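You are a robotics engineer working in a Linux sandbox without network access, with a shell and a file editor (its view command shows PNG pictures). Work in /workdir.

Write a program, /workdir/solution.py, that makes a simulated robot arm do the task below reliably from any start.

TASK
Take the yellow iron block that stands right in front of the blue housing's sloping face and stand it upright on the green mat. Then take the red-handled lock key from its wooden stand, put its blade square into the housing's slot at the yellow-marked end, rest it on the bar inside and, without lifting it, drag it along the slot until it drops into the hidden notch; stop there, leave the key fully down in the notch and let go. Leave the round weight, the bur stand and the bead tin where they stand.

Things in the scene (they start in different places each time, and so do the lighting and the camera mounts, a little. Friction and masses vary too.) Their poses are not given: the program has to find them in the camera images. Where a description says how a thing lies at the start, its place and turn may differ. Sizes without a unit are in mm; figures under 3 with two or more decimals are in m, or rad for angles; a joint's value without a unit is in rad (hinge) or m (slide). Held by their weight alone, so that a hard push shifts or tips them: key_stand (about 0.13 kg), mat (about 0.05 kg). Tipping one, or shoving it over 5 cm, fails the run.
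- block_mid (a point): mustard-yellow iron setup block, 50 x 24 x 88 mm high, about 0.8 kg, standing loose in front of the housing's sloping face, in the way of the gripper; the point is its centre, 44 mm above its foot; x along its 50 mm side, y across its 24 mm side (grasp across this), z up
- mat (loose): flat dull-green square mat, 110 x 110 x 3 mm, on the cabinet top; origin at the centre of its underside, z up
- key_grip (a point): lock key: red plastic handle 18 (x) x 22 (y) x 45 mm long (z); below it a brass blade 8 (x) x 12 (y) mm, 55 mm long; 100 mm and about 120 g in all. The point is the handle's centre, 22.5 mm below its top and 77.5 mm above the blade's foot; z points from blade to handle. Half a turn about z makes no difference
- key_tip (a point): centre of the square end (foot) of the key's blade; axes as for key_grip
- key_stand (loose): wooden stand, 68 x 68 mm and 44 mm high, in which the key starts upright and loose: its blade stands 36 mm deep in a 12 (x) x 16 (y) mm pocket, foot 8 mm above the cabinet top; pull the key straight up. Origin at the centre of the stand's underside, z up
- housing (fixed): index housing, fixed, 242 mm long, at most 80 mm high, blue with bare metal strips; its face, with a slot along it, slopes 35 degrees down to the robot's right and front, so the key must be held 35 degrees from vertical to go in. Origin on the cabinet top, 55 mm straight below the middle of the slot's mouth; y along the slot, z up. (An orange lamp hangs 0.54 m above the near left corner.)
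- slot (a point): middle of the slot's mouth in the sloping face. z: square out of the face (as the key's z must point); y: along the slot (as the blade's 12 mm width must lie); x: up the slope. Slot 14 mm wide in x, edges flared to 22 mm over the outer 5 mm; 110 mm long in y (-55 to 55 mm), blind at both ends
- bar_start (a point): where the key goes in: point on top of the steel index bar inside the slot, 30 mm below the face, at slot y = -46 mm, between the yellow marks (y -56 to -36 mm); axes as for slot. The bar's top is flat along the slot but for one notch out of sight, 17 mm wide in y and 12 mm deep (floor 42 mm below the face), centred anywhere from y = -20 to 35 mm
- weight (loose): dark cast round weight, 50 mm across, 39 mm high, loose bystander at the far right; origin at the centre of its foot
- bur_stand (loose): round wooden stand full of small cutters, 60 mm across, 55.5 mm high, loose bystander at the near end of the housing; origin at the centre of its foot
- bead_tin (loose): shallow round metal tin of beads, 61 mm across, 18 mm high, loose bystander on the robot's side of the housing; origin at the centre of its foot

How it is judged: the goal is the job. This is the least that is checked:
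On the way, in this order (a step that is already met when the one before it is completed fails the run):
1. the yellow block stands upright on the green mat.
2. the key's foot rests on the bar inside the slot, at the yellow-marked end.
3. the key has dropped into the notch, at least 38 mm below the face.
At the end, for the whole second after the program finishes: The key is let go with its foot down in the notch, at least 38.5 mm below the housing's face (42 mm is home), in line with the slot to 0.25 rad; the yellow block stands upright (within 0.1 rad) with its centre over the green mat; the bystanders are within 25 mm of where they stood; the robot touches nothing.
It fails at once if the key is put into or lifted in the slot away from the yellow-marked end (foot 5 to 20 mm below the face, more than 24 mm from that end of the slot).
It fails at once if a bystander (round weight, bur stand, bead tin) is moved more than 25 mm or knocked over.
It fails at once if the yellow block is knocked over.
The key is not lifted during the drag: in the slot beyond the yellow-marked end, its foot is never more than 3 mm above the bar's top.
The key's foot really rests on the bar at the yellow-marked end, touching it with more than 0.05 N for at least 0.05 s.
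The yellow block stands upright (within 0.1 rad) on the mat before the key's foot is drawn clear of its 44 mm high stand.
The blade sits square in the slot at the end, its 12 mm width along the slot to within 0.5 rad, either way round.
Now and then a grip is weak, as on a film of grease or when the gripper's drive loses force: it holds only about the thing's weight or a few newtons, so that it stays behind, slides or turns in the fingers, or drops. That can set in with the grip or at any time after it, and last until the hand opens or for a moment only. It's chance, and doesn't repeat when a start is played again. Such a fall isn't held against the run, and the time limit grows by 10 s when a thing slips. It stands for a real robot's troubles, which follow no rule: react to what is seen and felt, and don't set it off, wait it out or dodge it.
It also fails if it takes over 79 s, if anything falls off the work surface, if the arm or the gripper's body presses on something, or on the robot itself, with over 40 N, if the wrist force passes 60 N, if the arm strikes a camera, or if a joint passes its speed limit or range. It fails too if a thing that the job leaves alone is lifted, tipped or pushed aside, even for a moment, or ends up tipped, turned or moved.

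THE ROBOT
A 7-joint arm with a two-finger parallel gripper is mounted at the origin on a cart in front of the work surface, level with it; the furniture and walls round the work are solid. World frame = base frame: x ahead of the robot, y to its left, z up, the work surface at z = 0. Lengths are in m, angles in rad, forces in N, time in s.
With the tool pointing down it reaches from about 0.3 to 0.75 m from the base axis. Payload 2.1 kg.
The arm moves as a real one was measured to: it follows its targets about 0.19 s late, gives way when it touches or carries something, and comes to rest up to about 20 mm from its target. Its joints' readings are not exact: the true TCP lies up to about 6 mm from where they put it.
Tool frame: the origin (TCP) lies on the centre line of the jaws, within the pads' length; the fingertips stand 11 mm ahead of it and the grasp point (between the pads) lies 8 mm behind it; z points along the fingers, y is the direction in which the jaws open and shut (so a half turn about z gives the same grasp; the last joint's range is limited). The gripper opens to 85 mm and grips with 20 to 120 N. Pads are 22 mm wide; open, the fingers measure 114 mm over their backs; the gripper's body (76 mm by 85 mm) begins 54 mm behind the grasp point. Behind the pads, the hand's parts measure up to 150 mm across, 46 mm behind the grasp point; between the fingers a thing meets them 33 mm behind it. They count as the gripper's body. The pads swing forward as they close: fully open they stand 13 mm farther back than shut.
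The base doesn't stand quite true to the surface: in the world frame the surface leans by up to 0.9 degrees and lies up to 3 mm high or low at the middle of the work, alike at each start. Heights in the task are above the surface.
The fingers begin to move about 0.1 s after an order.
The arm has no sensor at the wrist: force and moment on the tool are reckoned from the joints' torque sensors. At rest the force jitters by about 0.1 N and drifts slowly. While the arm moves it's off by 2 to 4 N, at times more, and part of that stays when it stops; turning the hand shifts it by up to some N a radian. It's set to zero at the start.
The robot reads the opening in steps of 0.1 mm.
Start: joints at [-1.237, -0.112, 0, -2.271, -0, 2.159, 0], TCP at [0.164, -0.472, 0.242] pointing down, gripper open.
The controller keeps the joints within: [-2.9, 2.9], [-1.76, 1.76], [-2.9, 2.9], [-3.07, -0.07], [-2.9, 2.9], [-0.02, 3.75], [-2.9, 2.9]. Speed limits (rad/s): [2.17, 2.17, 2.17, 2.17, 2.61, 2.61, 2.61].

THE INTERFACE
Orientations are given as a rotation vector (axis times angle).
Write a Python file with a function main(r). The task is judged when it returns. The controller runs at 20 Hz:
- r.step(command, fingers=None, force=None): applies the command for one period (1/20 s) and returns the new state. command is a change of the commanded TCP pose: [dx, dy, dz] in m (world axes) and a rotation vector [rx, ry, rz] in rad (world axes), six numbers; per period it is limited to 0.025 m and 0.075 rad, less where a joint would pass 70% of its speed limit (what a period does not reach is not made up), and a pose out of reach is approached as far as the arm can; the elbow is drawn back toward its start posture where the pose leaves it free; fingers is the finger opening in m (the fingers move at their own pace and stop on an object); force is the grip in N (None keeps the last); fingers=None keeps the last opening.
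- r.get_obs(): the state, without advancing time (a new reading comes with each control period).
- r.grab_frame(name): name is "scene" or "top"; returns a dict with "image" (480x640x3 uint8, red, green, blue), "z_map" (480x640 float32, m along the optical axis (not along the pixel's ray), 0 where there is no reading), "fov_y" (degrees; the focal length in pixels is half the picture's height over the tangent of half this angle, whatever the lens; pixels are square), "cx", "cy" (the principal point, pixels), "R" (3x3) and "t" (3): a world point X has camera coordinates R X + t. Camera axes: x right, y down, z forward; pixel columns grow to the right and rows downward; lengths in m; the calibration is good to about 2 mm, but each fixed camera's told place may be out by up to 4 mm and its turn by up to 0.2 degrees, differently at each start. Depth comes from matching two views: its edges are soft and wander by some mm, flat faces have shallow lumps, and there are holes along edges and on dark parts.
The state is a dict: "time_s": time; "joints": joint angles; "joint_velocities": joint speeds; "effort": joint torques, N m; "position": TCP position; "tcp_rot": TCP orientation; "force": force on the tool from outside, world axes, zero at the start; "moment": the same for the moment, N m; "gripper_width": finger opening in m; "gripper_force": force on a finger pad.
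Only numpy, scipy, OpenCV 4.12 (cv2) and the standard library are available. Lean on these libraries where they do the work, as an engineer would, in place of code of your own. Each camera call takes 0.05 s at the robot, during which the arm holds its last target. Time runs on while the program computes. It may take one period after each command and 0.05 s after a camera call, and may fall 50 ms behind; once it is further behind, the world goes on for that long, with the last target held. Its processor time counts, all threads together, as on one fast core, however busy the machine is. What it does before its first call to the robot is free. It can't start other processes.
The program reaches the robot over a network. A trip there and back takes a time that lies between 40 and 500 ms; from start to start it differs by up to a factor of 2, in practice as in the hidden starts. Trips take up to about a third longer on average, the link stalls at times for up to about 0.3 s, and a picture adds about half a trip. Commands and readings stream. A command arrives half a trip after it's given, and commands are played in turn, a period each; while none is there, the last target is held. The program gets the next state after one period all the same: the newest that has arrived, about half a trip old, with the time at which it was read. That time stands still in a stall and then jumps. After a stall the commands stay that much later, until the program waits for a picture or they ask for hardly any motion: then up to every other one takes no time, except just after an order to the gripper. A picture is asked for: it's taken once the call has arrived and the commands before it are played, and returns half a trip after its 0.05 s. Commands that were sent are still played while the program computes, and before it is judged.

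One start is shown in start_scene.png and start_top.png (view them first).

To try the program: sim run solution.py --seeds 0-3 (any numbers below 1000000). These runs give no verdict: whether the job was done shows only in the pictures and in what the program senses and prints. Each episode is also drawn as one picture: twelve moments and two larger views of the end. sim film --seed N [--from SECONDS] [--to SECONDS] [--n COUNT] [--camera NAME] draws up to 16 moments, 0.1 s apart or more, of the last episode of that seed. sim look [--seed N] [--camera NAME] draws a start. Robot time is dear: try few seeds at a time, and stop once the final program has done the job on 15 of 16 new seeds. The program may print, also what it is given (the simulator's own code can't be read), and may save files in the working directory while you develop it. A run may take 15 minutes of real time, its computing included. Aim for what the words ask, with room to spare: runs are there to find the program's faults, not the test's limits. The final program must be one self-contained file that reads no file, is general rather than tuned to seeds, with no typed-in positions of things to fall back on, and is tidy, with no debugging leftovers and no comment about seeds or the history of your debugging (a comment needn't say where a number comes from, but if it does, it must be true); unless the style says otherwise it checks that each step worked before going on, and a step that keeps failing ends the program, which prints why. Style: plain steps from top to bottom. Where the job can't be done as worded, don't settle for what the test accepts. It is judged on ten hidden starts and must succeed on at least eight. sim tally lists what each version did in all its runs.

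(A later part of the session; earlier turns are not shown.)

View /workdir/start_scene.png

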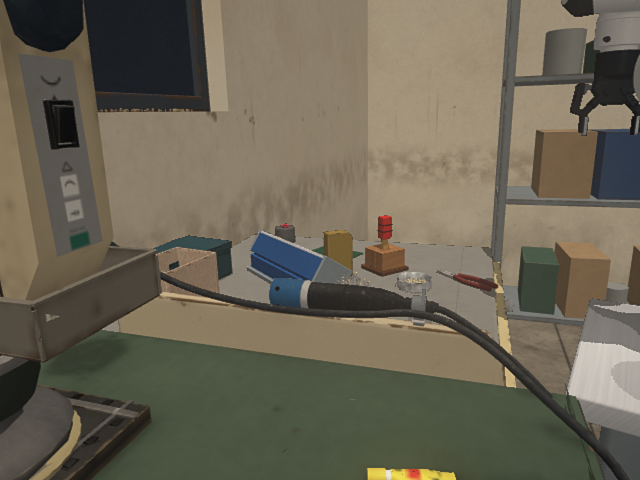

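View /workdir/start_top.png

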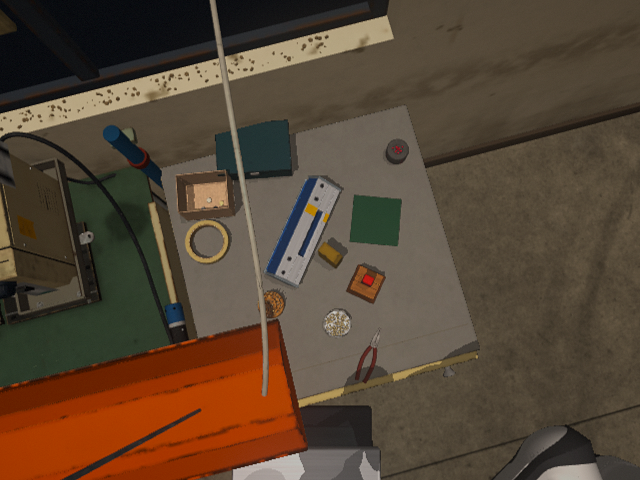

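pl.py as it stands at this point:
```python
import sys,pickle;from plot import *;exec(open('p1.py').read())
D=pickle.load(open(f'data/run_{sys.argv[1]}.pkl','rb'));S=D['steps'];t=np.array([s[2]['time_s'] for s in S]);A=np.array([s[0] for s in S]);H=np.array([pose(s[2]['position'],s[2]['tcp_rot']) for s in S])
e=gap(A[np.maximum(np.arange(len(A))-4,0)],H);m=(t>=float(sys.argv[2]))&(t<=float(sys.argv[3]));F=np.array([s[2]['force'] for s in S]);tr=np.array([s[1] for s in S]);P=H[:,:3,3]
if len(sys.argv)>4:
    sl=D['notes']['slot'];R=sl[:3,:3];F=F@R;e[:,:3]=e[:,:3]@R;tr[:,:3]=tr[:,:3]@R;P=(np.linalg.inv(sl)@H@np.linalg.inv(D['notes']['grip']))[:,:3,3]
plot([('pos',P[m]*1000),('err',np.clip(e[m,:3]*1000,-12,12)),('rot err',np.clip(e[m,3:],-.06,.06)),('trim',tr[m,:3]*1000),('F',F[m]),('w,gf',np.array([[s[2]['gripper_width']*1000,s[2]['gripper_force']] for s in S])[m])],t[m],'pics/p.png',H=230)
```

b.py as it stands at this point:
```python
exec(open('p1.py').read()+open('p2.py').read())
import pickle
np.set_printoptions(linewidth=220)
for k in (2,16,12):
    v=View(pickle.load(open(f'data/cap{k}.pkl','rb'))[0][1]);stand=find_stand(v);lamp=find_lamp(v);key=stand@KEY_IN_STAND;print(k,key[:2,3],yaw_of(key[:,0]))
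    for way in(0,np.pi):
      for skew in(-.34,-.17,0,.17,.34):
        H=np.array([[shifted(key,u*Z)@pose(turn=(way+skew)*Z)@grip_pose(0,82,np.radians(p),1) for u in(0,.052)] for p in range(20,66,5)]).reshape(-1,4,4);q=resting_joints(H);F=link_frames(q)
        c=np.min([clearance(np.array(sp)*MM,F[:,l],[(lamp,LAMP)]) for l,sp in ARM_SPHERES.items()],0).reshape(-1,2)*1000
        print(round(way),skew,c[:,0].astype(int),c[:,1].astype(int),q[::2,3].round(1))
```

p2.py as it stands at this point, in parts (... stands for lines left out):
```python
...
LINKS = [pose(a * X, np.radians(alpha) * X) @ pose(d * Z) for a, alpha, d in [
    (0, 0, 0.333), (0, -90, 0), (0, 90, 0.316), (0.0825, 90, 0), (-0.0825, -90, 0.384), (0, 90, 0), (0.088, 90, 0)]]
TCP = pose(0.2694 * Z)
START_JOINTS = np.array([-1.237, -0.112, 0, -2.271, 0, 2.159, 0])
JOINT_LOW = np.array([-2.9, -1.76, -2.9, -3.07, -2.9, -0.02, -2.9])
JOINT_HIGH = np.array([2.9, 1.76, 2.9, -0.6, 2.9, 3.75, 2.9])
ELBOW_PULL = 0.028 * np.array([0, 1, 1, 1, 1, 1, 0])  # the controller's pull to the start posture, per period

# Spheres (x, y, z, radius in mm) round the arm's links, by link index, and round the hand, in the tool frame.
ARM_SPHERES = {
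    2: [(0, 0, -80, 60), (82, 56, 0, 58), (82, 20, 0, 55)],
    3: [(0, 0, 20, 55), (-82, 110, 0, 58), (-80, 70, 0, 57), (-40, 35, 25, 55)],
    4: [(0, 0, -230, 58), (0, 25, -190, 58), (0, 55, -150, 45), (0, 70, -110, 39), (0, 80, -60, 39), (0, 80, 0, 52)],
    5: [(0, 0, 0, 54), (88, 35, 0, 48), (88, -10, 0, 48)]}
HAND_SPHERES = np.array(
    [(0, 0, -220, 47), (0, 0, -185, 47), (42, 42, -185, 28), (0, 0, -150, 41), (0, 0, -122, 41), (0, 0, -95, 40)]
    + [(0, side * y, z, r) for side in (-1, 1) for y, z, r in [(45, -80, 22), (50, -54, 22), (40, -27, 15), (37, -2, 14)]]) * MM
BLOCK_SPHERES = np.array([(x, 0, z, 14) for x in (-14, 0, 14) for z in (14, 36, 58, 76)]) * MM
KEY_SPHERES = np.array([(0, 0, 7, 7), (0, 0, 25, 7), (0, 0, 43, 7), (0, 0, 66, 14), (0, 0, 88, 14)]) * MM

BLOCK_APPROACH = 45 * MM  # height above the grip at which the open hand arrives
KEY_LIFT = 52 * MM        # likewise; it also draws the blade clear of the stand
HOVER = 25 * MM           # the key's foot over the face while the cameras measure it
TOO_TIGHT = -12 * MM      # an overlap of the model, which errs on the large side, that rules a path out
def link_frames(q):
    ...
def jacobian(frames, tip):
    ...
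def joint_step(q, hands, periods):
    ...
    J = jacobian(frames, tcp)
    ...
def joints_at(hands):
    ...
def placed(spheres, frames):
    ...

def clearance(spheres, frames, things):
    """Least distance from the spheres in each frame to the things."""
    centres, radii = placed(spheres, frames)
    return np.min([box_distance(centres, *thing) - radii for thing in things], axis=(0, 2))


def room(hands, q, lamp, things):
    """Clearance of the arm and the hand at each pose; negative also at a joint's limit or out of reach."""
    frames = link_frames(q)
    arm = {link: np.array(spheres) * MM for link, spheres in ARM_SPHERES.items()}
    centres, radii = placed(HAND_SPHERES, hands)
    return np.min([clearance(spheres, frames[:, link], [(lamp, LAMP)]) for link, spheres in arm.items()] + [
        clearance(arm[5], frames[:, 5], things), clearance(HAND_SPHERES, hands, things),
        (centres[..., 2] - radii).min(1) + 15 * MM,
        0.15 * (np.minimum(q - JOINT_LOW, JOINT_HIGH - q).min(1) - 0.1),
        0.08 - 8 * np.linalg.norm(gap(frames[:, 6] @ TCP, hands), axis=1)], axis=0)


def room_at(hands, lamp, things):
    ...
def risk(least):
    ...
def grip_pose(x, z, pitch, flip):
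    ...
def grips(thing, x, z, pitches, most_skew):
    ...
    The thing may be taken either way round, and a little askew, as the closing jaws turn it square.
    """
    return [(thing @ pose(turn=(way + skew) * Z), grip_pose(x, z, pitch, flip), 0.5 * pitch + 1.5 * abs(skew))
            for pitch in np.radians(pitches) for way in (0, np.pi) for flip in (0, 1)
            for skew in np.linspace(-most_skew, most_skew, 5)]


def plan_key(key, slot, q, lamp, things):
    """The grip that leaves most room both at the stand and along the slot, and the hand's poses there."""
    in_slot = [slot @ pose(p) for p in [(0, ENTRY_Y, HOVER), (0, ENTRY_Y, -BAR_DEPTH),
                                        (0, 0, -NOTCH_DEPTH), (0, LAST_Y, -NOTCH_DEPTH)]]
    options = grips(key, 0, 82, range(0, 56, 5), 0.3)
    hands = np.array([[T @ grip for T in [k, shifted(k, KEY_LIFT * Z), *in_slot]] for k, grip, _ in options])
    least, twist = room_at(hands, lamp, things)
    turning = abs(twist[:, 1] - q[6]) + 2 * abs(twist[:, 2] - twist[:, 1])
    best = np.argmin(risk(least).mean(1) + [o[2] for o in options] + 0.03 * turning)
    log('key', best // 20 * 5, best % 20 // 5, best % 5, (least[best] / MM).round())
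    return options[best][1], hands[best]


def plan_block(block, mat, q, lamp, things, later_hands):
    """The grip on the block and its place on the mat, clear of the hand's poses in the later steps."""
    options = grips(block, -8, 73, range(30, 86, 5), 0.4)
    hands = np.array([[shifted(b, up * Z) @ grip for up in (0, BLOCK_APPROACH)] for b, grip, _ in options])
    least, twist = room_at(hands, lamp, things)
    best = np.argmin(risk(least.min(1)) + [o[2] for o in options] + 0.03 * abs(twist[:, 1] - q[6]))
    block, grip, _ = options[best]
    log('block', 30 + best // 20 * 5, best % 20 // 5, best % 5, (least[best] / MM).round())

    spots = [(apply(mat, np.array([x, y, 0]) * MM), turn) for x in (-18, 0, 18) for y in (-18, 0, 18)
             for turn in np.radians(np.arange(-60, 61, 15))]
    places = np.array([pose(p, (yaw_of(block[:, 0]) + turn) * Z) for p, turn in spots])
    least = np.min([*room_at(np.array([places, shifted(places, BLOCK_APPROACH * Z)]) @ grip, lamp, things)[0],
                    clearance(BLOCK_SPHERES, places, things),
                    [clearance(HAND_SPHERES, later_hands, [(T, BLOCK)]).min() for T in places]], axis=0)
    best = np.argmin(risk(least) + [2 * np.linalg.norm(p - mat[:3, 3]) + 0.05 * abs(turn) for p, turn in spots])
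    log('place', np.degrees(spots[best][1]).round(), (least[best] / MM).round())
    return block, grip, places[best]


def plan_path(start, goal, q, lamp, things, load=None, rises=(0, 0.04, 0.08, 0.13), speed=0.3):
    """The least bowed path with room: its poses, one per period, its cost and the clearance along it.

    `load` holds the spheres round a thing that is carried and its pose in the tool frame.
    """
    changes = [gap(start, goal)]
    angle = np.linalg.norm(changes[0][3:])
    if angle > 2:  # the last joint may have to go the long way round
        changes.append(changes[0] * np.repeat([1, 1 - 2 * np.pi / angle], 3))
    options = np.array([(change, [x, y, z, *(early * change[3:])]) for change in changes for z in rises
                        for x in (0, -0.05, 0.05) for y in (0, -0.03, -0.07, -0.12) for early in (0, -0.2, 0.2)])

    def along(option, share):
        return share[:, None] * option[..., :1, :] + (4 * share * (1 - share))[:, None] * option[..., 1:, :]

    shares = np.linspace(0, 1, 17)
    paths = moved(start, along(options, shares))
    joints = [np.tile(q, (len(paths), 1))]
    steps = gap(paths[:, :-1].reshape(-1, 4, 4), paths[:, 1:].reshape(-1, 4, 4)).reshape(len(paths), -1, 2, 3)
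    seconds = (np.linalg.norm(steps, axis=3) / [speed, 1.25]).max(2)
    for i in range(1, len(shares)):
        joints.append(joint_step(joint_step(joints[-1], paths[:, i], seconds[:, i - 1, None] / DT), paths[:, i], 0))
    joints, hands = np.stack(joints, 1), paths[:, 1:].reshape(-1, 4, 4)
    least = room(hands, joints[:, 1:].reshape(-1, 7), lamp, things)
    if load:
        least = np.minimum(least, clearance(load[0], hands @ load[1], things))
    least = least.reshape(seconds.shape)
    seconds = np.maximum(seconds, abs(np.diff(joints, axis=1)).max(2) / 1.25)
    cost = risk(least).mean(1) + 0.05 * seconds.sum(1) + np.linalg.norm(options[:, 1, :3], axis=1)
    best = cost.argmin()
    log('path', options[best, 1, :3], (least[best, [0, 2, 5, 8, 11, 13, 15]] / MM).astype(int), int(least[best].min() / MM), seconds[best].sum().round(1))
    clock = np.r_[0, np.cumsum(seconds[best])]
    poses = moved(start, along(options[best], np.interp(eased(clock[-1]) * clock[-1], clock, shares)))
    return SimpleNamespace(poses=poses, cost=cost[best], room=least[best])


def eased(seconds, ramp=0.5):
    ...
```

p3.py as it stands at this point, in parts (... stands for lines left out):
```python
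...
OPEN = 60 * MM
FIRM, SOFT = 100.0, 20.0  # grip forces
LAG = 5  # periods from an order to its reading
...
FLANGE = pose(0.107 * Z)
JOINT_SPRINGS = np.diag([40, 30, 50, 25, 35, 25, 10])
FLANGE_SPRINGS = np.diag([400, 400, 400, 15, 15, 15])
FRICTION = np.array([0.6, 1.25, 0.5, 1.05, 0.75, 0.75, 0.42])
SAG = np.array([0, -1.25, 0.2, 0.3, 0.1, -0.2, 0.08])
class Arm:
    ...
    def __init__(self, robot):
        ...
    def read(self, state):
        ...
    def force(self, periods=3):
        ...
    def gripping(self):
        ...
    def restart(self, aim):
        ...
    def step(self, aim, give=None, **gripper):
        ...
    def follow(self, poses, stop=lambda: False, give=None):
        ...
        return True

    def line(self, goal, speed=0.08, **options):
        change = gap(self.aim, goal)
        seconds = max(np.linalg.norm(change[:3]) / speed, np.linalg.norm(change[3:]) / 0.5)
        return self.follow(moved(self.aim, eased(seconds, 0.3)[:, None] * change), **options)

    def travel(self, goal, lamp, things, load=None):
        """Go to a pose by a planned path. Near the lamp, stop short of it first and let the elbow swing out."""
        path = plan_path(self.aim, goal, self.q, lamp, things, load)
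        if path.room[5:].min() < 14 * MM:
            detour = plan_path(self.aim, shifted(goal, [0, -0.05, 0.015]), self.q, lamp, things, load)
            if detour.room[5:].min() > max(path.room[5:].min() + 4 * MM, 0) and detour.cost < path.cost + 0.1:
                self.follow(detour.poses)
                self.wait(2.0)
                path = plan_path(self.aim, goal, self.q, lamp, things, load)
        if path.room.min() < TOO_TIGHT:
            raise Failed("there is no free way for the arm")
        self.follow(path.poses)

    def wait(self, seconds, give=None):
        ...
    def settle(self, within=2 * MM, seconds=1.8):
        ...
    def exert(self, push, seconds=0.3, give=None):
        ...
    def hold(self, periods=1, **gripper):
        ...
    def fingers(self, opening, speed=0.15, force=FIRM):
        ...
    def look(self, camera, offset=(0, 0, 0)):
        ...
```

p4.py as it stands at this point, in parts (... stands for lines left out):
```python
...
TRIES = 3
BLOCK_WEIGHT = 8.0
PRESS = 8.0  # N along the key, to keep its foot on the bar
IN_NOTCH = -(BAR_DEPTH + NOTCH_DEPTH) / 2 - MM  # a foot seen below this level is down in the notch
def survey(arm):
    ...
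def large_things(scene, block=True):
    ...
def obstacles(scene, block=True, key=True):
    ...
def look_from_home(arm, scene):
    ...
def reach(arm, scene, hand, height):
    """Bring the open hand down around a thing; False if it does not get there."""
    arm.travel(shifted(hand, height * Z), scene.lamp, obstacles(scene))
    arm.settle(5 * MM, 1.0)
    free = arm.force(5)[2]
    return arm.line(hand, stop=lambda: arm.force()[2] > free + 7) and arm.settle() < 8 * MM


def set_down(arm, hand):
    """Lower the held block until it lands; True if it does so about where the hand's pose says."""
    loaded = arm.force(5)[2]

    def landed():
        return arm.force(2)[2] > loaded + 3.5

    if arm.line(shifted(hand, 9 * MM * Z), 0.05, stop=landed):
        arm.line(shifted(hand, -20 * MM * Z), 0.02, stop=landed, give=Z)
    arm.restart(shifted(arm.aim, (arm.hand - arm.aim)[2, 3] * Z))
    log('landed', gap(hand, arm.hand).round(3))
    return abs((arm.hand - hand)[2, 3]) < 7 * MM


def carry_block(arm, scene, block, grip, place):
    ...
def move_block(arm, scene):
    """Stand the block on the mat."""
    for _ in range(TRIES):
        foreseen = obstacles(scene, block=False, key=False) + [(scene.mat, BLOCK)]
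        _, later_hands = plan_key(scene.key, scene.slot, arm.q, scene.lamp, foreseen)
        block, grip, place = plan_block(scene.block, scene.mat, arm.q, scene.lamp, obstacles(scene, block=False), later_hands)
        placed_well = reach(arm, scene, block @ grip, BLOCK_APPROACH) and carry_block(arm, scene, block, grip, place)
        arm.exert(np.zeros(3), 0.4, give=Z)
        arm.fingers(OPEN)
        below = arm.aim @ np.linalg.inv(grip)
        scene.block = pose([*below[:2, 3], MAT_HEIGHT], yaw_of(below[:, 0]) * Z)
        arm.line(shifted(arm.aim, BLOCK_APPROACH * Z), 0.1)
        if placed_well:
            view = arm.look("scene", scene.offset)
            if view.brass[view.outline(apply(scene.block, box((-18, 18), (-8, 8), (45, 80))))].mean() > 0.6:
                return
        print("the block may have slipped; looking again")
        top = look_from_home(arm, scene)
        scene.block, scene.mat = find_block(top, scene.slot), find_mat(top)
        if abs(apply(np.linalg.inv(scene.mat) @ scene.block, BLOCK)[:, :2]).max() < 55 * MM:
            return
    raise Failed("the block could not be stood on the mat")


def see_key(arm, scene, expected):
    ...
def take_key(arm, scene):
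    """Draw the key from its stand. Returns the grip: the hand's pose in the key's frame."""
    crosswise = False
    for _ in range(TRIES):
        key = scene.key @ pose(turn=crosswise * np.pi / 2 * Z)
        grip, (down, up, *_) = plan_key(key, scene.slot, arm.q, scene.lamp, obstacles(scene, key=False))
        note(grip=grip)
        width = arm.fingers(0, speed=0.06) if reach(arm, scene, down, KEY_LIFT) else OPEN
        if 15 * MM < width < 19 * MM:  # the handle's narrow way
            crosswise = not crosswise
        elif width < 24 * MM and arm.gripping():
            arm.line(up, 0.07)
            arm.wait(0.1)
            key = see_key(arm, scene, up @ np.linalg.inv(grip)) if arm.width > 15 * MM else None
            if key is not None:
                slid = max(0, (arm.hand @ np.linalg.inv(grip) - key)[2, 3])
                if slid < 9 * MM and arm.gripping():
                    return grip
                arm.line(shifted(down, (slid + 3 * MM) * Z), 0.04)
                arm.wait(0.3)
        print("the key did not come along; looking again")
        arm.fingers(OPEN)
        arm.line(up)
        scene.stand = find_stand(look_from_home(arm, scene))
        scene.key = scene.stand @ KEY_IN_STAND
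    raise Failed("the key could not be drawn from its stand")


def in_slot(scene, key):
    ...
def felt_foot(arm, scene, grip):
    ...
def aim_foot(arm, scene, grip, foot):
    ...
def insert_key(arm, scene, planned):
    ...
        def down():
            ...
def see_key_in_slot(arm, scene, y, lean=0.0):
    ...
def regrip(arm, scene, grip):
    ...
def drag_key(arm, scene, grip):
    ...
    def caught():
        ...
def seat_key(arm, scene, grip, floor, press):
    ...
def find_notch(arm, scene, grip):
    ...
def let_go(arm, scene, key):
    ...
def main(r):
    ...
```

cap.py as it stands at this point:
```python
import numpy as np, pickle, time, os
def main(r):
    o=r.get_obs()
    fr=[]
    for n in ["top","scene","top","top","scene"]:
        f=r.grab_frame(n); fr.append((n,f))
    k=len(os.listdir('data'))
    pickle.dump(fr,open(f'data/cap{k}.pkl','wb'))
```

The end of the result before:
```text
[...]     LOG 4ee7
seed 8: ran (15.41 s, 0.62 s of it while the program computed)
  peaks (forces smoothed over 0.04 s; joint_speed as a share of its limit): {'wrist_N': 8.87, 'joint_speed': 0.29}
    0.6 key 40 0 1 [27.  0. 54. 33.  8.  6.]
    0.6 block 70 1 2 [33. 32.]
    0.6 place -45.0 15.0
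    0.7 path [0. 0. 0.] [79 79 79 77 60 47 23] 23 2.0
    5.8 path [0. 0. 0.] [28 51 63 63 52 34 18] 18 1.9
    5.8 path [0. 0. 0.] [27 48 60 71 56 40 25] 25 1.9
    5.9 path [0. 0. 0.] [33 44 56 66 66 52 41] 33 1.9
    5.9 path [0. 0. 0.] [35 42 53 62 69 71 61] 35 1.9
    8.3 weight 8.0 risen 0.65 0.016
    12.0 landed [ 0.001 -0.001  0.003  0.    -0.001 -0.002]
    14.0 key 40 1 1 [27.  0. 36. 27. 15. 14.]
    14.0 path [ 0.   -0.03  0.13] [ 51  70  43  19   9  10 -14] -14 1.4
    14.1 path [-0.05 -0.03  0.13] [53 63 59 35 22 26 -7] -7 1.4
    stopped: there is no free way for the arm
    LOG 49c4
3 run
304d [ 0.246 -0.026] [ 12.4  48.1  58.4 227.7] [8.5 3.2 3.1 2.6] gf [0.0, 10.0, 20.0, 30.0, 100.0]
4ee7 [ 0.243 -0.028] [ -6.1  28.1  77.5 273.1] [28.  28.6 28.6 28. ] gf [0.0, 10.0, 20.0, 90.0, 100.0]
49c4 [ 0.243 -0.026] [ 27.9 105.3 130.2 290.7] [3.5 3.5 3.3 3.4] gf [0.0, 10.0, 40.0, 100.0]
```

```bash
cd /workdir; python pl.py 304d 5 26; cat > b.py <<'E'
exec(open('p1.py').read()+open('p2.py').read())
import pickle
np.set_printoptions(linewidth=220)
for k in (10,13,7):
    v=View(pickle.load(open(f'data/cap{k}.pkl','rb'))[0][1]);stand=find_stand(v);lamp=find_lamp(v);key=stand@KEY_IN_STAND;print(k,key[:2,3],yaw_of(key[:,0]))
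    for way in(0,):
      for skew in(-.3,-.15,0,.15,.3):
        H=np.array([[shifted(key,u*Z)@pose(turn=(way+skew)*Z)@grip_pose(0,82,np.radians(p),1) for u in(0,.052)] for p in range(25,61,5)]).reshape(-1,4,4)
        for q in joints_at(H):
          F=link_frames(q);c=np.min([clearance(np.array(sp)*MM,F[:,l],[(lamp,LAMP)]) for l,sp in ARM_SPHERES.items()],0).reshape(-1,2)*1000
          print(round(way),skew,c[:,0].astype(int),c[:,1].astype(int),q[1::2,2].round(2))
E
python b.py
```

View /workdir/pics/p.png

```text
10 [ 0.6866228  -0.11839044] 0.43263615433046054
0 -0.3 [-48 -41 -22   7  33  57  86 -46] [-28 -22 -13   3  31  67 -34 -37] [ 0.18  0.29  0.47  0.68  0.8   0.95  0.06 -0.05]
0 -0.3 [-48 -38 -15   5  20  30  41 -65] [-28 -21 -10   9  25  35 -45 -43] [ 0.18  0.31  0.51  0.66  0.68  0.68 -0.22 -0.19]
0 -0.15 [-45 -34  -8  31  77 -34 -51 -52] [-27 -20 -12   0  -3 -27 -29 -30] [0.23 0.34 0.49 0.67 0.67 0.21 0.13 0.1 ]
0 -0.15 [-45 -28   5  43  74 -61 -60 -58] [-27 -19  -8  17 -25 -35 -36 -35] [ 0.22  0.35  0.54  0.77  0.3   0.03 -0.01 -0.  ]
0 0 [-44 -31 -12   8   8 -26 -34 -28] [-27 -21 -14 -10 -11 -16 -19 -20] [0.25 0.34 0.44 0.51 0.49 0.39 0.32 0.28]
0 0 [-44 -27  -1  27 -28 -49 -50 -44] [-28 -21 -14 -12 -20 -25 -27 -28] [0.24 0.33 0.44 0.48 0.35 0.22 0.17 0.16]
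0 0.15 [-44 -31 -17  -5   0  -1   0   5] [-29 -23 -18 -13 -11  -9  -9  -6] [0.25 0.32 0.39 0.44 0.45 0.44 0.41 0.4 ]
0 0.15 [-44 -30 -15  -6 -13 -20 -19 -11] [-30 -24 -19 -16 -17 -19 -19 -17] [0.24 0.31 0.38 0.4  0.38 0.34 0.3  0.3 ]
0 0.3 [-42 -30 -18  -8   1   9  17  26] [-32 -27 -21 -15 -10  -4   2   9] [0.25 0.31 0.36 0.39 0.42 0.43 0.44 0.45]
0 0.3 [-43 -30 -18  -9  -3   1   8  18] [-33 -28 -22 -17 -13  -9  -4   2] [0.24 0.29 0.34 0.38 0.39 0.39 0.39 0.39]
13 [ 0.65198258 -0.14777306] 0.054196330076552626
0 -0.3 [-46 -49 -52 -56 -61 -64 -53 -33] [-18 -20 -24 -27 -32 -37 -47 -54] [ 0.   -0.04 -0.06 -0.    0.08  0.16  0.19  0.24]
0 -0.3 [-46 -48 -52 -58 -66 -65 -50 -34] [-19 -20 -23 -28 -35 -44 -56 -68] [-0.01 -0.04 -0.06 -0.04 -0.02 -0.01 -0.    0.01]
0 -0.15 [-38 -36 -33 -27 -17  -6  11  31] [-14 -11  -7  -5  -5  -2   3  22] [0.11 0.18 0.3  0.41 0.46 0.49 0.51 0.58]
0 -0.15 [-38 -35 -34 -35 -35 -31 -22  -8] [-14 -10  -6  -8 -15 -24 -30 -28] [0.1  0.19 0.31 0.33 0.29 0.25 0.23 0.23]
0 0 [-32 -23   0  23  44  66 107 -29] [-11  -4   4  26  48 119 -20 -22] [ 0.19  0.32  0.54  0.75  0.82  1.16 -0.01 -0.1 ]
0 0 [-31 -18   2  16  24  31  43 -51] [-11  -3  10  27  33  45 -30 -27] [ 0.19  0.35  0.58  0.67  0.64  0.67 -0.27 -0.21]
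0 0.15 [-28 -12  18  61  14 -37 -40 -40] [ -9  -2   4  13 -11 -15 -16 -16] [0.24 0.36 0.54 0.7  0.25 0.12 0.05 0.04]
0 0.15 [-26  -4  32  64 -48 -50 -48 -44] [ -9  -2   9  18 -19 -22 -21 -20] [ 0.23  0.38  0.6   0.75  0.05 -0.05 -0.07 -0.05]
0 0.3 [-26 -11   8  22 -14 -28 -26 -21] [-9 -3  0  1 -2 -6 -7 -7] [0.26 0.35 0.44 0.46 0.38 0.29 0.24 0.23]
0 0.3 [-24  -5  24  25 -36 -39 -38 -33] [-10  -4   0  -4 -10 -13 -14 -14] [0.24 0.34 0.42 0.36 0.21 0.13 0.1  0.11]
7 [ 0.67336338 -0.19729803] 0.6447427163879232
0 -0.3 [-23  -7  11  29  34  10   0   4] [-22 -13  -4   3   4   0  -3  -2] [0.24 0.32 0.41 0.48 0.48 0.41 0.34 0.3 ]
0 -0.3 [-22  -3  20  42   7 -20 -20 -11] [-22 -13  -3   0  -7 -15 -17 -14] [0.23 0.33 0.42 0.46 0.37 0.26 0.2  0.19]
0 -0.15 [-19  -6   7  19  26  28  31  37] [-21 -12  -4   2   7  10  14  20] [0.24 0.31 0.37 0.42 0.44 0.43 0.41 0.41]
0 -0.15 [-18  -4   9  19  17  13  14  22] [-22 -13  -5   0   1   1   3   9] [0.24 0.31 0.37 0.4  0.39 0.36 0.33 0.32]
0 0 [-15  -4   7  18  28  37  46  56] [-20 -11  -3   4  12  20  28  37] [0.24 0.29 0.34 0.38 0.41 0.42 0.43 0.44]
0 0 [-15  -3   8  19  26  33  41  51] [-21 -12  -3   4  10  17  24  32] [0.24 0.29 0.34 0.37 0.39 0.4  0.4  0.41]
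0 0.15 [-11   0  10  22  33  45  57  70] [-19  -9   0   9  19  29  40  51] [0.24 0.28 0.32 0.35 0.38 0.41 0.43 0.45]
0 0.15 [-11   0  12  23  34  46  58  71] [-19  -9   0   9  19  29  40  52] [0.23 0.28 0.32 0.36 0.39 0.41 0.44 0.46]
0 0.3 [-7  3 15 27 40 53 67 81] [-16  -6   4  15  26  38  50  63] [0.23 0.27 0.3  0.34 0.37 0.4  0.42 0.45]
0 0.3 [-7  4 16 29 42 55 69 84] [-17  -6   5  16  28  40  53  66] [0.23 0.27 0.31 0.35 0.38 0.41 0.44 0.47]
```

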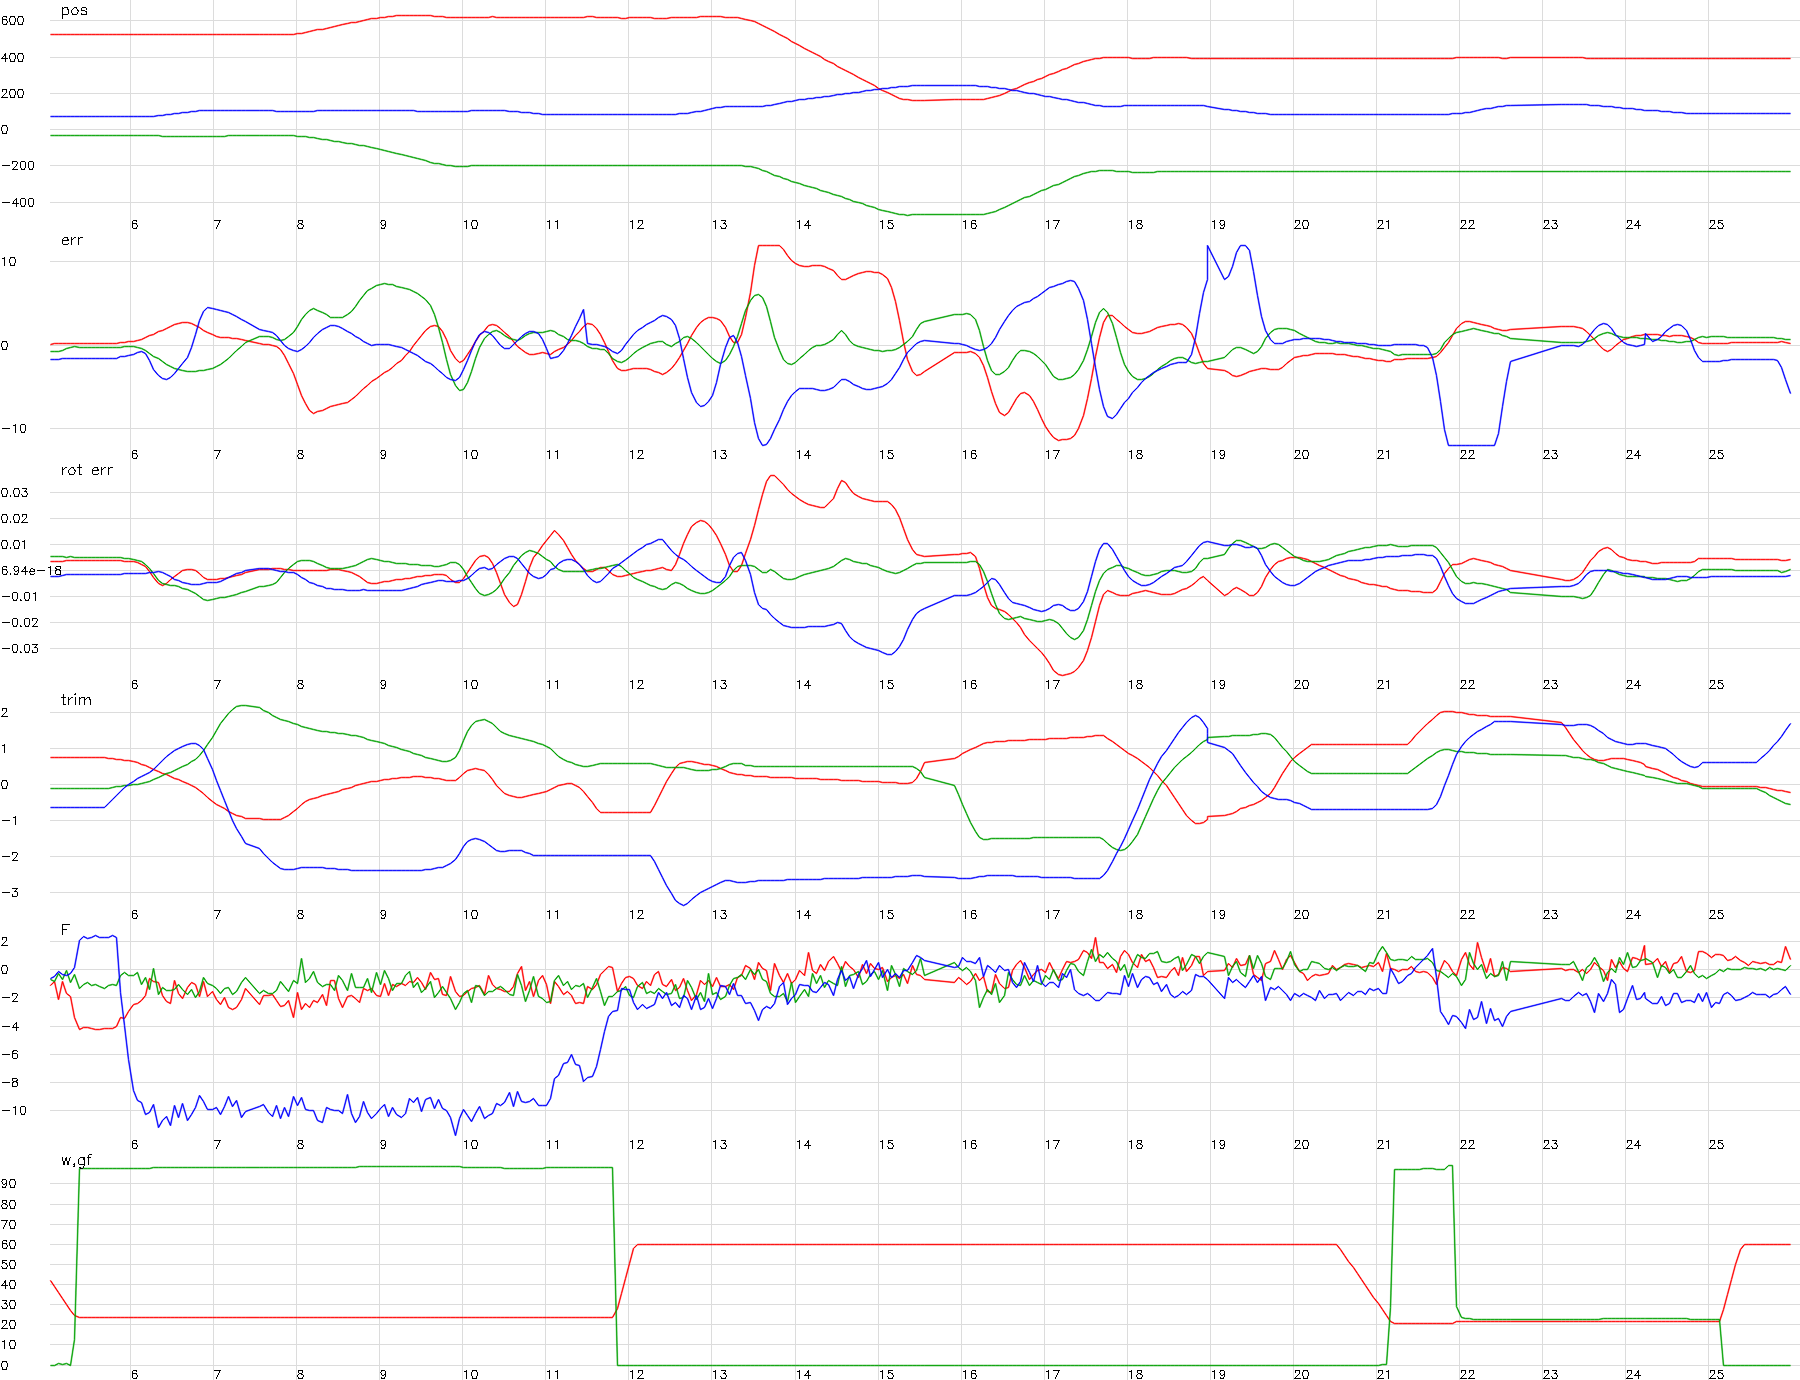

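```bash
cd /workdir; sed -i "s/k=len(os.listdir('data'))/import hashlib;k='_'+hashlib.md5(fr[0][1]['R'].tobytes()).hexdigest()[:4]/; s/\[\"top\",\"scene\",\"top\",\"top\",\"scene\"\]/[\"top\",\"scene\"]/" cap.py; sim run cap.py --seeds 20-59 | tail -1
python - <<'E'
s=open('p2.py').read()
s=s.replace('''def plan_key(key, slot, q, lamp, things):
    """The grip that leaves most room both at the stand and along the slot, and the hand's poses there."""''','''def key_grips(key, slot, q, lamp, things):
    """Grips on the key, best first for room at the stand and along the slot, with the hand's poses there."""''')
a=s.index("    best = np.argmin(risk(least).mean(1) + [o[2] for o in options] + 0.03 * turning)");b=s.index("def plan_block")
s=s[:a]+'''    costs = risk(least[:, 2:]).mean(1) + [o[2] for o in options] + 0.03 * turning
    order = np.argsort(costs + risk(least[:, :2].max(1)) / 2)
    return [SimpleNamespace(grip=options[i][1], hands=hands[i], cost=costs[i], i=i, least=least[i]) for i in order]


def stay(above, at):
    """The hand's poses during a pick, with about how many seconds each takes."""
    return [(above, 0.7), (at, 0.8), (at, 0.8), (at, 0.8), (above, 1.0), (above, 0.3)]


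def plan_key(hand, q, key, slot, lamp, things):
    """The best grip on the key. Where the elbow goes depends on the way there, so that is rehearsed too."""
    best, least_cost = None, np.inf
    for option in key_grips(key, slot, q, lamp, things)[:30]:
        if option.cost < least_cost - 0.3:
            down, up = option.hands[:2]
            path = plan_path(hand, up, q, lamp, things + [(key, HANDLE)], then=stay(up, down))
            cost = option.cost + path.cost + risk(clearance(HAND_SPHERES, down[None], things)[0]) / 2
            if cost < least_cost:
                best, least_cost = option, cost
    log('key', best.i // 20 * 5, best.i % 20 // 5, best.i % 5, (best.least / MM).round(), round(least_cost, 2))
    return best


'''+s[b:]
s=s.replace("load=None, rises=(0, 0.04, 0.08, 0.13), speed=0.3):","load=None, then=(), rises=(0, 0.04, 0.1), speed=0.3):")
s=s.replace('''pose in the tool frame.
    """''','''pose in the tool frame.
    `then` lists poses and durations that follow, which must leave the arm clear of the lamp.
    """''')
s=s.replace('''    cost = risk(least).mean(1) + 0.05 * seconds.sum(1) + np.linalg.norm(options[:, 1, :3], axis=1)
''','''    cost = risk(least).mean(1) + 0.05 * seconds.sum(1) + np.linalg.norm(options[:, 1, :3], axis=1)
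    q = joints[:, -1]
    for hand, duration in then:
        for periods in duration / DT / 2, duration / DT / 2, 0:
            q = joint_step(q, hand, periods)
        cost += risk(lamp_room(link_frames(q), lamp)) / len(then)
''')
s=s.replace('''def room(hands''','''def lamp_room(frames, lamp):
    return np.min([clearance(spheres, frames[:, link], [(lamp, LAMP)]) for link, spheres in ARM_SPHERES.items()], axis=0)


def room(hands''')
s=s.replace('''    arm = {link: np.array(spheres) * MM for link, spheres in ARM_SPHERES.items()}
''','').replace('''np.min([clearance(spheres, frames[:, link], [(lamp, LAMP)]) for link, spheres in arm.items()] + [
        clearance(arm[5], frames[:, 5], things),''','''np.min([
        lamp_room(frames, lamp), clearance(ARM_SPHERES[5], frames[:, 5], things),''')
s=s.replace("ARM_SPHERES = {\n","ARM_SPHERES = {link: np.array(spheres) * MM for link, spheres in {\n").replace("(88, -10, 0, 48)]}","(88, -10, 0, 48)]}.items()}")
open('p2.py','w').write(s)
s=open('p3.py').read()
s=s.replace("things, load=None):","things, load=None, then=()):").replace("goal, self.q, lamp, things, load)","goal, self.q, lamp, things, load, then)")
s=s.replace("        if path.room[5:].min() < 14 * MM:","        if load and path.room[5:].min() < 14 * MM:")
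open('p3.py','w').write(s)
s=open('p4.py').read()
s=s.replace("_, later_hands = plan_key(scene.key, scene.slot, arm.q, scene.lamp, foreseen)","later_hands = key_grips(scene.key, scene.slot, arm.q, scene.lamp, foreseen)[0].hands")
s=s.replace("        grip, (down, up, *_) = plan_key(key, scene.slot, arm.q, scene.lamp, obstacles(scene, key=False))\n","        plan = plan_key(arm.aim, arm.q, key, scene.slot, scene.lamp, obstacles(scene, key=False))\n        grip, (down, up) = plan.grip, plan.hands[:2]\n")
s=s.replace("    arm.travel(shifted(hand, height * Z), scene.lamp, obstacles(scene))","    above = shifted(hand, height * Z)\n    arm.travel(above, scene.lamp, obstacles(scene), then=stay(above, hand))")
s=s.replace("return abs((arm.hand - hand)[2, 3]) < 7 * MM","return -6 * MM < (arm.hand - hand)[2, 3] < 10 * MM")
open('p4.py','w').write(s)
E
cat > kinsim.py <<'E'
exec(''.join(open(f'p{i}.py').read() for i in(1,2,3,4)))
import pickle,glob,time,sys,multiprocessing as mp
LOG=[]
def log(*a):LOG.append(' '.join(map(str,a)))
def note(**k):pass
class Fake(Arm):
    def __init__(s,fr):
        s.fr=dict(fr[:2]);s.q=START_JOINTS.copy();s.hand=link_frames(s.q[None])[0,6]@TCP;s.restart(s.hand);s.T=[];s.ph='';s.push=np.zeros(3)
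    def step(s,aim,give=None,**k):
        s.aim=s.hand=aim;s.q=joint_step(joint_step(s.q[None],aim,1),aim,0)[0];s.T.append((s.ph,s.q,aim))
    def look(s,c,offset=(0,0,0)):return View(s.fr[c],offset)
    def force(s,n=3):return np.zeros(3)
    def settle(s,within=2*MM,seconds=1.8):s.wait(seconds*.6);return 0
def one(fn):
    LOG.clear();a=Fake(pickle.load(open(fn,'rb')));t=time.process_time();out=''
    try:
        sc=survey(a);later=key_grips(sc.key,sc.slot,a.q,sc.lamp,obstacles(sc,False,False)+[(sc.mat,BLOCK)])[0].hands
        block,grip,place=plan_block(sc.block,sc.mat,a.q,sc.lamp,obstacles(sc,block=False),later);th={}
        a.ph='toblk';th[a.ph]=obstacles(sc,False);reach(a,sc,block@grip,BLOCK_APPROACH);a.wait(1)
        paths={h:plan_path(shifted(block,h*Z)@grip,shifted(place,h*Z)@grip,a.q,sc.lamp,obstacles(sc,block=False),(BLOCK_SPHERES,np.linalg.inv(grip)),rises=[0],speed=.12) for h in(.016,.03,.05,.075)}
        h=min(paths,key=lambda h:paths[h].cost+20*h);out+=f' h{h*1000:.0f}/{paths[h].room.min()*1000:.0f}'
        a.ph='carry';th[a.ph]=obstacles(sc,False);a.line(paths[h].poses[0]);a.wait(.5);a.follow(paths[h].poses);a.wait(.5);a.line(place@grip,.02);a.wait(1.2);a.line(shifted(a.aim,BLOCK_APPROACH*Z));sc.block=place
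        t1=time.process_time();p=plan_key(a.aim,a.q,sc.key,sc.slot,sc.lamp,obstacles(sc,key=False));out+=f' cpu{time.process_time()-t1:.1f} '+LOG[-1]
        a.ph='tokey';th[a.ph]=th['lift']=th['toslot']=th['slot']=th['off']=obstacles(sc,key=False);reach(a,sc,p.hands[0],KEY_LIFT);a.wait(1);a.ph='lift';a.line(p.hands[1]);a.wait(.3)
        a.ph='toslot';a.travel(p.hands[2],sc.lamp,obstacles(sc,key=False),(KEY_SPHERES,np.linalg.inv(p.grip)));a.wait(1.5)
        a.ph='slot';a.line(p.hands[3],.025);a.wait(.8);a.line(sc.slot@pose([0,.037,-.03])@p.grip,.02);a.line(sc.slot@pose([0,.037,-.042])@p.grip,.02);a.wait(1.5);a.ph='off';a.line(shifted(a.aim,.02*Z-.045*a.aim[:3,2]))
    except Failed as e:out+=' FAIL '+str(e)
    res=[]
    for ph in('toblk','carry','tokey','lift','toslot','slot','off'):
        T=[x for x in a.T if x[0]==ph]
        if T:
            q=np.array([x[1] for x in T]);H=np.array([x[2] for x in T]);F=link_frames(q);res.append('%4d/%3d'%(lamp_room(F,sc.lamp).min()*1000,min(clearance(HAND_SPHERES,H,th[ph]).min(),clearance(ARM_SPHERES[5],F[:,5],th[ph]).min())*1000))
    Q=np.array([x[1] for x in a.T]) if a.T else np.zeros((2,7))
    return f'{fn[8:-4]:6}'+''.join(res)+f' v{abs(np.diff(Q,axis=0)).max()*20:.1f} m{np.minimum(Q-JOINT_LOW,JOINT_HIGH-Q).min():.2f}'+out
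if __name__=='__main__':
    print('       toblk   carry   tokey   lift   toslot   slot    off')
    for r in mp.get_context('fork').Pool(4).map(one,sorted(glob.glob('data/cap*.pkl'))):print(r)
E
OMP_NUM_THREADS=1 python kinsim.py
```

```text
40 run
       toblk   carry   tokey   lift   toslot   slot    off
0       31/ 16  44/ 32  29/ 21  25/ 28  25/ 79 122/ 21 122/ 21 v0.9 m0.46 h16/29 cpu0.2 key 45 3 2 [28. 26. 75. 34. 22. 21.] 0.71
1       17/ 26  14/  8  30/ 23  19/ 28  19/ 47  58/ 16  68/ 16 v1.2 m0.46 h30/9 cpu0.6 key 50 3 1 [25. 16. 47. 30. 16. 17.] 1.1
10      31/ 33  42/ 33  24/ 23  45/ 27  45/ 62  52/ 11  52/ 11 v1.2 m0.25 h16/28 cpu0.5 key 40 0 2 [  9. -13.  54.  32.  12.  13.] 1.03
11      35/ 33  43/ 33  25/ 23  28/ 27  28/ 63  23/ 20  23/ 21 v1.0 m0.19 h16/27 cpu0.3 key 30 3 2 [27. 28. 44. 33. 21. 18.] 0.71
12      19/ 17  22/ 17  11/ 24  12/ 28  12/ 53  19/ 15  19/ 22 v1.2 m0.48 h75/18 cpu0.5 key 45 1 4 [18. 13. 36. 15. 22. 16.] 1.62
13      36/ 28  48/ 28  22/ 23  26/ 26  15/ 34  13/ 20  13/ 20 v0.9 m0.27 h16/23 cpu0.5 key 25 3 2 [27. 26. 28. 28. 19. 10.] 0.9
14      26/ 15  31/ 15  30/ 24  33/ 27  18/ 75  20/ 21  20/ 21 v1.3 m0.47 h75/20 cpu0.2 key 40 1 2 [28. 34. 40. 33. 21. 18.] 0.63
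15      17/ 12  24/ 13  18/ 22  14/ 27  15/ 54  49/ 21  56/ 21 v1.3 m0.57 h16/17 cpu0.4 key 40 1 2 [18. 14. 55. 33. 21. 21.] 0.79
16      13/  5  12/  5  30/ 21  29/ 27  32/ 79  53/ 21  53/ 21 v1.3 m0.36 h16/19 cpu1.4 key 35 0 2 [-4.  9. 62. 33. 21. 21.] 0.76
17      16/ 16  16/ 16  25/ 21  25/ 27  30/ 78  52/ 20  52/ 21 v1.3 m0.31 h16/17 cpu0.7 key 30 0 2 [19. 23. 65. 33. 21. 21.] 0.72
18      33/ 29  44/ 35  17/ 22  17/ 26  10/ 63  21/ 20  21/ 20 v1.0 m0.80 h16/22 cpu1.2 key 20 3 2 [11. 19. 39. 32. 20. 17.] 0.74
19      28/ 32  30/ 32  46/ 22  42/ 27  17/ 61  19/ 20  19/ 21 v1.1 m0.21 h16/23 cpu0.3 key 30 3 2 [26. 18. 38. 33. 21. 18.] 0.69
2       11/  8  10/  8  35/ 10  35/ 27  47/ 69  25/ 21  24/ 21 v1.5 m0.09 h50/11 cpu1.7 key 40 0 3 [ -2. -53.  34.  33.  21.  11.] 1.37
3       20/ 17  23/ 14  42/ 24  42/ 28  23/ 47  31/ 13  31/ 13 v1.3 m0.42 h75/15 cpu0.2 key 50 1 2 [28. 59. 45. 32. 13. 13.] 0.91
4       28/ 28  39/ 28  25/ 22  31/ 26  24/ 60  30/ 20  30/ 20 v1.2 m0.36 h16/21 cpu0.3 key 25 1 2 [27. 35. 45. 32. 21. 21.] 0.56
5       24/ 33  23/ 22  43/ 22  43/ 26  18/ 55  22/ 16  22/ 20 v1.4 m0.46 h16/21 cpu0.3 key 25 1 2 [27. 43. 43. 17. 21. 18.] 0.7
6       30/ 22  40/ 29  16/ 22  22/ 27  23/ 49  51/ 21  66/ 21 v1.3 m0.40 h16/19 cpu0.7 key 40 1 3 [26. 24. 50. 22. 21. 21.] 0.97
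7       27/ 30  38/ 31  42/ 23  26/ 27  25/ 79  30/ 21  30/ 21 v1.2 m0.18 h16/28 cpu0.6 key 40 0 2 [19.  4. 46. 33. 21. 10.] 0.98
8       34/ 30  45/ 30  59/ 22  61/ 26  21/ 30  21/ 20  21/ 20 v1.3 m0.50 h16/23 cpu0.3 key 15 1 2 [26. 61. 39. 32. 20. 18.] 0.44
9       29/ 33  39/ 33  27/ 23  35/ 27  35/ 44  41/ 11  41/ 21 v1.3 m0.25 h16/18 cpu0.9 key 35 0 2 [20.  1. 45. 13.  8. 21.] 1.16
_0785   27/ 19  36/ 19  27/ 23  20/ 27  16/ 78  16/ 20  16/ 21 v1.0 m0.28 h16/26 cpu0.2 key 30 3 2 [27. 19. 30. 29. 21. 13.] 0.8
_0ac5   24/ 18  22/ 19  19/ 22  21/ 27  20/ 50  41/ 21  55/ 21 v1.3 m0.23 h16/16 cpu0.4 key 40 0 2 [20. 21. 50. 26. 21. 18.] 0.72
_0d66   30/ 33  41/ 33  30/ 22  17/ 27  17/ 79  56/ 12  56/ 12 v1.3 m0.36 h16/21 cpu0.8 key 35 0 2 [ 8. -4. 66. 33. 21. 11.] 0.96
_2201    7/  2   7/  2  30/ 21  39/ 27  52/ 78  50/ 20  50/ 21 v1.3 m0.36 h30/5 cpu0.3 key 30 0 2 [27. 18. 59. 33. 21. 21.] 0.68
_237b   19/ 26  38/ 26  23/ 22  24/ 28  24/ 45  53/ 22  68/ 22 v1.3 m0.38 h16/21 cpu0.5 key 50 3 2 [28. 25. 45. 22. 18. 21.] 0.96
_2709   29/ 29  45/ 29  38/ 13  68/ 27  79/ 45  17/ 14  17/ 21 v1.6 m0.12 h16/23 cpu0.4 key 35 0 2 [  5. -68.  28.  14.  17.   8.] 1.37
_2738   28/ 30  38/ 30  30/ 16  71/ 27  80/ 29  61/ 21  61/ 21 v1.4 m0.14 h16/22 cpu0.6 key 35 0 2 [ 4. 16. 52. 23. 21. 21.] 0.87
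_32d0   31/ 31  45/ 31  22/ 24  20/ 27  20/ 52  23/ 19  23/ 19 v1.2 m0.71 h16/32 cpu0.4 key 40 1 2 [17. 14. 37. 33. 21. 19.] 0.72
_42b2   29/ 26  35/ 26  58/ 23  58/ 27  43/ 47  37/ 21  37/ 21 v1.2 m0.65 h16/17 cpu0.3 key 35 1 2 [27. 69. 54. 30. 21. 21.] 0.54
_4623   18/ 27  26/ 13  22/ 22  22/ 27  17/ 68  18/ 20  18/ 21 v1.3 m0.60 h16/14 cpu0.5 key 30 1 2 [27. 29. 38. 33. 21. 14.] 0.72
_5ae4   22/ 12  32/ 12  14/  7  -9/ 27  -9/ 46  49/ 18  49/ 21 v1.3 m0.21 h16/17 cpu1.0 key 40 0 2 [ -6. -10.  46.  19.  21.  16.] 1.1
_5af5   24/ 30  39/ 30  43/ 23  56/ 27  56/ 66  21/ 21  21/ 21 v1.3 m0.21 h16/31 cpu0.4 key 40 0 2 [28. 14. 32. 32. 21. 14.] 0.84
_61e2   26/ 16  33/ 16  24/ 22  20/ 27  17/ 60  16/ 21  16/ 21 v1.3 m0.22 h16/17 cpu1.0 key 35 0 4 [24. 19. 41. 33. 21. 13.] 1.21
_64f3   31/ 36  40/ 37  40/ 22  72/ 27  28/ 67  11/ 20  11/ 21 v1.3 m-0.03 h16/28 cpu0.6 key 30 3 0 [ -3. -20.  37.  33.  21.   7.] 3.57
_6708   32/ 29  48/ 29  21/ 23  37/ 27  38/ 61  25/ 21  25/ 21 v1.2 m0.16 h16/25 cpu0.9 key 40 0 4 [27.  4. 23. 25. 13.  2.] 2.27
_6fd3   27/ 28  34/ 28  49/ 23  46/ 27  19/ 61  12/ 20  12/ 21 v1.0 m0.13 h16/26 cpu0.4 key 30 3 2 [16.  5. 27. 26. 16.  9.] 1.08
_70e3   26/ 18  35/ 18  30/ 23  33/ 27  17/ 54  20/ 21  20/ 21 v1.3 m0.24 h16/22 cpu0.3 key 35 0 2 [27. 34. 42. 33. 21. 16.] 0.62
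_7a56   27/ 24  28/  6  19/ 23  26/ 27  31/ 49  21/ 16  21/ 21 v1.5 m0.38 h50/6 cpu0.6 key 30 0 3 [25. 12. 29. 17. 20. 13.] 1.21
_7e73  v0.0 m-0.60 FAIL there is no free way for the arm
_89f8   27/ 31  38/ 32  18/ 22  22/ 27  22/ 54  46/ 21  52/ 21 v1.3 m0.27 h16/17 cpu0.3 key 35 0 2 [26. 23. 55. 31. 21. 21.] 0.66
_8fea   35/ 36  50/ 36  39/ 23  45/ 27  45/ 78  42/ 21  42/ 21 v1.2 m0.33 h16/27 cpu0.4 key 35 0 2 [27. 11. 51. 33. 21. 21.] 0.71
_9457   19/ 16  30/ 16  17/ 23  23/ 27  29/ 61  29/  5  29/  5 v1.3 m0.27 h16/24 cpu0.5 key 40 0 3 [22. 19. 34. 31.  6.  6.] 2.1
_a01e   29/ 24  44/ 31  16/ 12  50/ 27  55/ 51  35/ 21  35/ 21 v1.4 m0.15 h16/19 cpu0.6 key 35 0 2 [  8. -39.  51.  25.  21.  21.] 0.94
_a0b3   20/ 23  30/ 23  13/ 23  13/ 27 v1.4 m0.24 h16/21 cpu2.0 key 35 1 1 [-4. 13. 27. 29. 17.  9.] 1.86 FAIL there is no free way for the arm
_a2e5   36/ 30  46/ 30  26/ 22  31/ 26   7/ 78  26/ 20  26/ 20 v1.0 m0.26 h16/24 cpu0.4 key 25 3 2 [27. 31. 39. 33. 21. 21.] 0.66
_a46b   31/ 18  37/ 18  45/ 23  40/ 26  40/ 78  41/ 20  41/ 20 v1.0 m0.23 h16/23 cpu0.5 key 20 3 2 [26. 21. 67. 32. 20. 20.] 0.56
_a4ff   24/ 17  25/ 17  41/ 24  41/ 27  16/ 44  21/ 17  21/ 21 v1.3 m0.53 h50/18 cpu0.3 key 40 1 2 [28. 55. 42. 17. 21. 17.] 0.72
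_b5b7   35/ 31  44/ 32  39/ 22  51/ 26  14/ 78  10/ 20  10/ 20 v1.2 m0.17 h16/20 cpu0.7 key 20 3 0 [21. 11. 28. 26. 14.  8.] 1.38
_bc55   26/ 20  34/ 20  23/ 22  27/ 26  19/ 61  20/ 20  20/ 20 v0.9 m0.26 h16/22 cpu0.4 key 25 3 1 [27. 27. 34. 33. 21. 17.] 0.93
_c354   27/ 20  30/ 21  20/ 22  26/ 26  24/ 54  26/ 20  26/ 20 v1.5 m0.43 h16/18 cpu0.3 key 25 0 2 [27. 24. 41. 29. 21. 21.] 0.75
_c36e   30/ 29  46/ 17  37/ 23  44/ 28  17/ 63  32/ 21  42/ 22 v1.3 m0.38 h16/18 cpu0.3 key 45 1 2 [28. 45. 53. 34. 22. 22.] 0.64
_c5f8   23/ 20  27/  9  20/ 23  22/ 28  16/ 52  26/ 21  30/ 22 v1.3 m0.16 h75/10 cpu1.3 key 45 0 4 [28. 23. 37. 33. 18.  7.] 1.69
_cd0f   36/ 31  44/ 32  37/ 23  54/ 26  24/ 75  12/ 20  12/ 20 v1.2 m0.26 h16/24 cpu0.5 key 25 3 0 [27. 24. 33. 33. 19.  9.] 1.22
_d60e   22/ 32  30/ 32  69/ 23  67/ 27  49/ 79  37/ 21  37/ 21 v1.2 m0.60 h16/24 cpu0.3 key 40 1 2 [28. 64. 48. 33. 21. 21.] 0.57
_d6ec   29/ 16  33/ 16  13/ 22  34/ 28  34/ 75 103/ 21 103/ 22 v1.3 m0.26 h16/19 cpu1.1 key 45 0 4 [25. 33. 65. 30. 22. 22.] 1.35
_d79d  v0.0 m-0.60 FAIL there is no free way for the arm
_d86b   31/ 22  34/ 23  25/ 22  43/ 27  43/ 79  90/ 21  90/ 21 v1.2 m0.37 h16/28 cpu0.7 key 40 0 2 [28. 10. 73. 33. 21. 21.] 0.76
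_e394   29/ 19  35/ 18  26/ 22  15/ 27  15/ 54  47/ 20  47/ 21 v1.2 m0.35 h16/19 cpu1.0 key 30 0 2 [12.  2. 54. 26. 17. 21.] 0.85
_eb7f   28/ 34  32/ 31  23/ 21  23/ 26  23/ 69  29/ 20  29/ 20 v1.3 m0.51 h16/19 cpu0.3 key 15 1 2 [26. 23. 49. 32. 20. 20.] 0.59
_f731   32/ 30  33/  8  39/ 23  31/ 27  29/ 61  35/ 21  35/ 21 v1.2 m0.37 h50/9 cpu0.2 key 40 3 2 [28. 31. 52. 33. 21. 21.] 0.69
```

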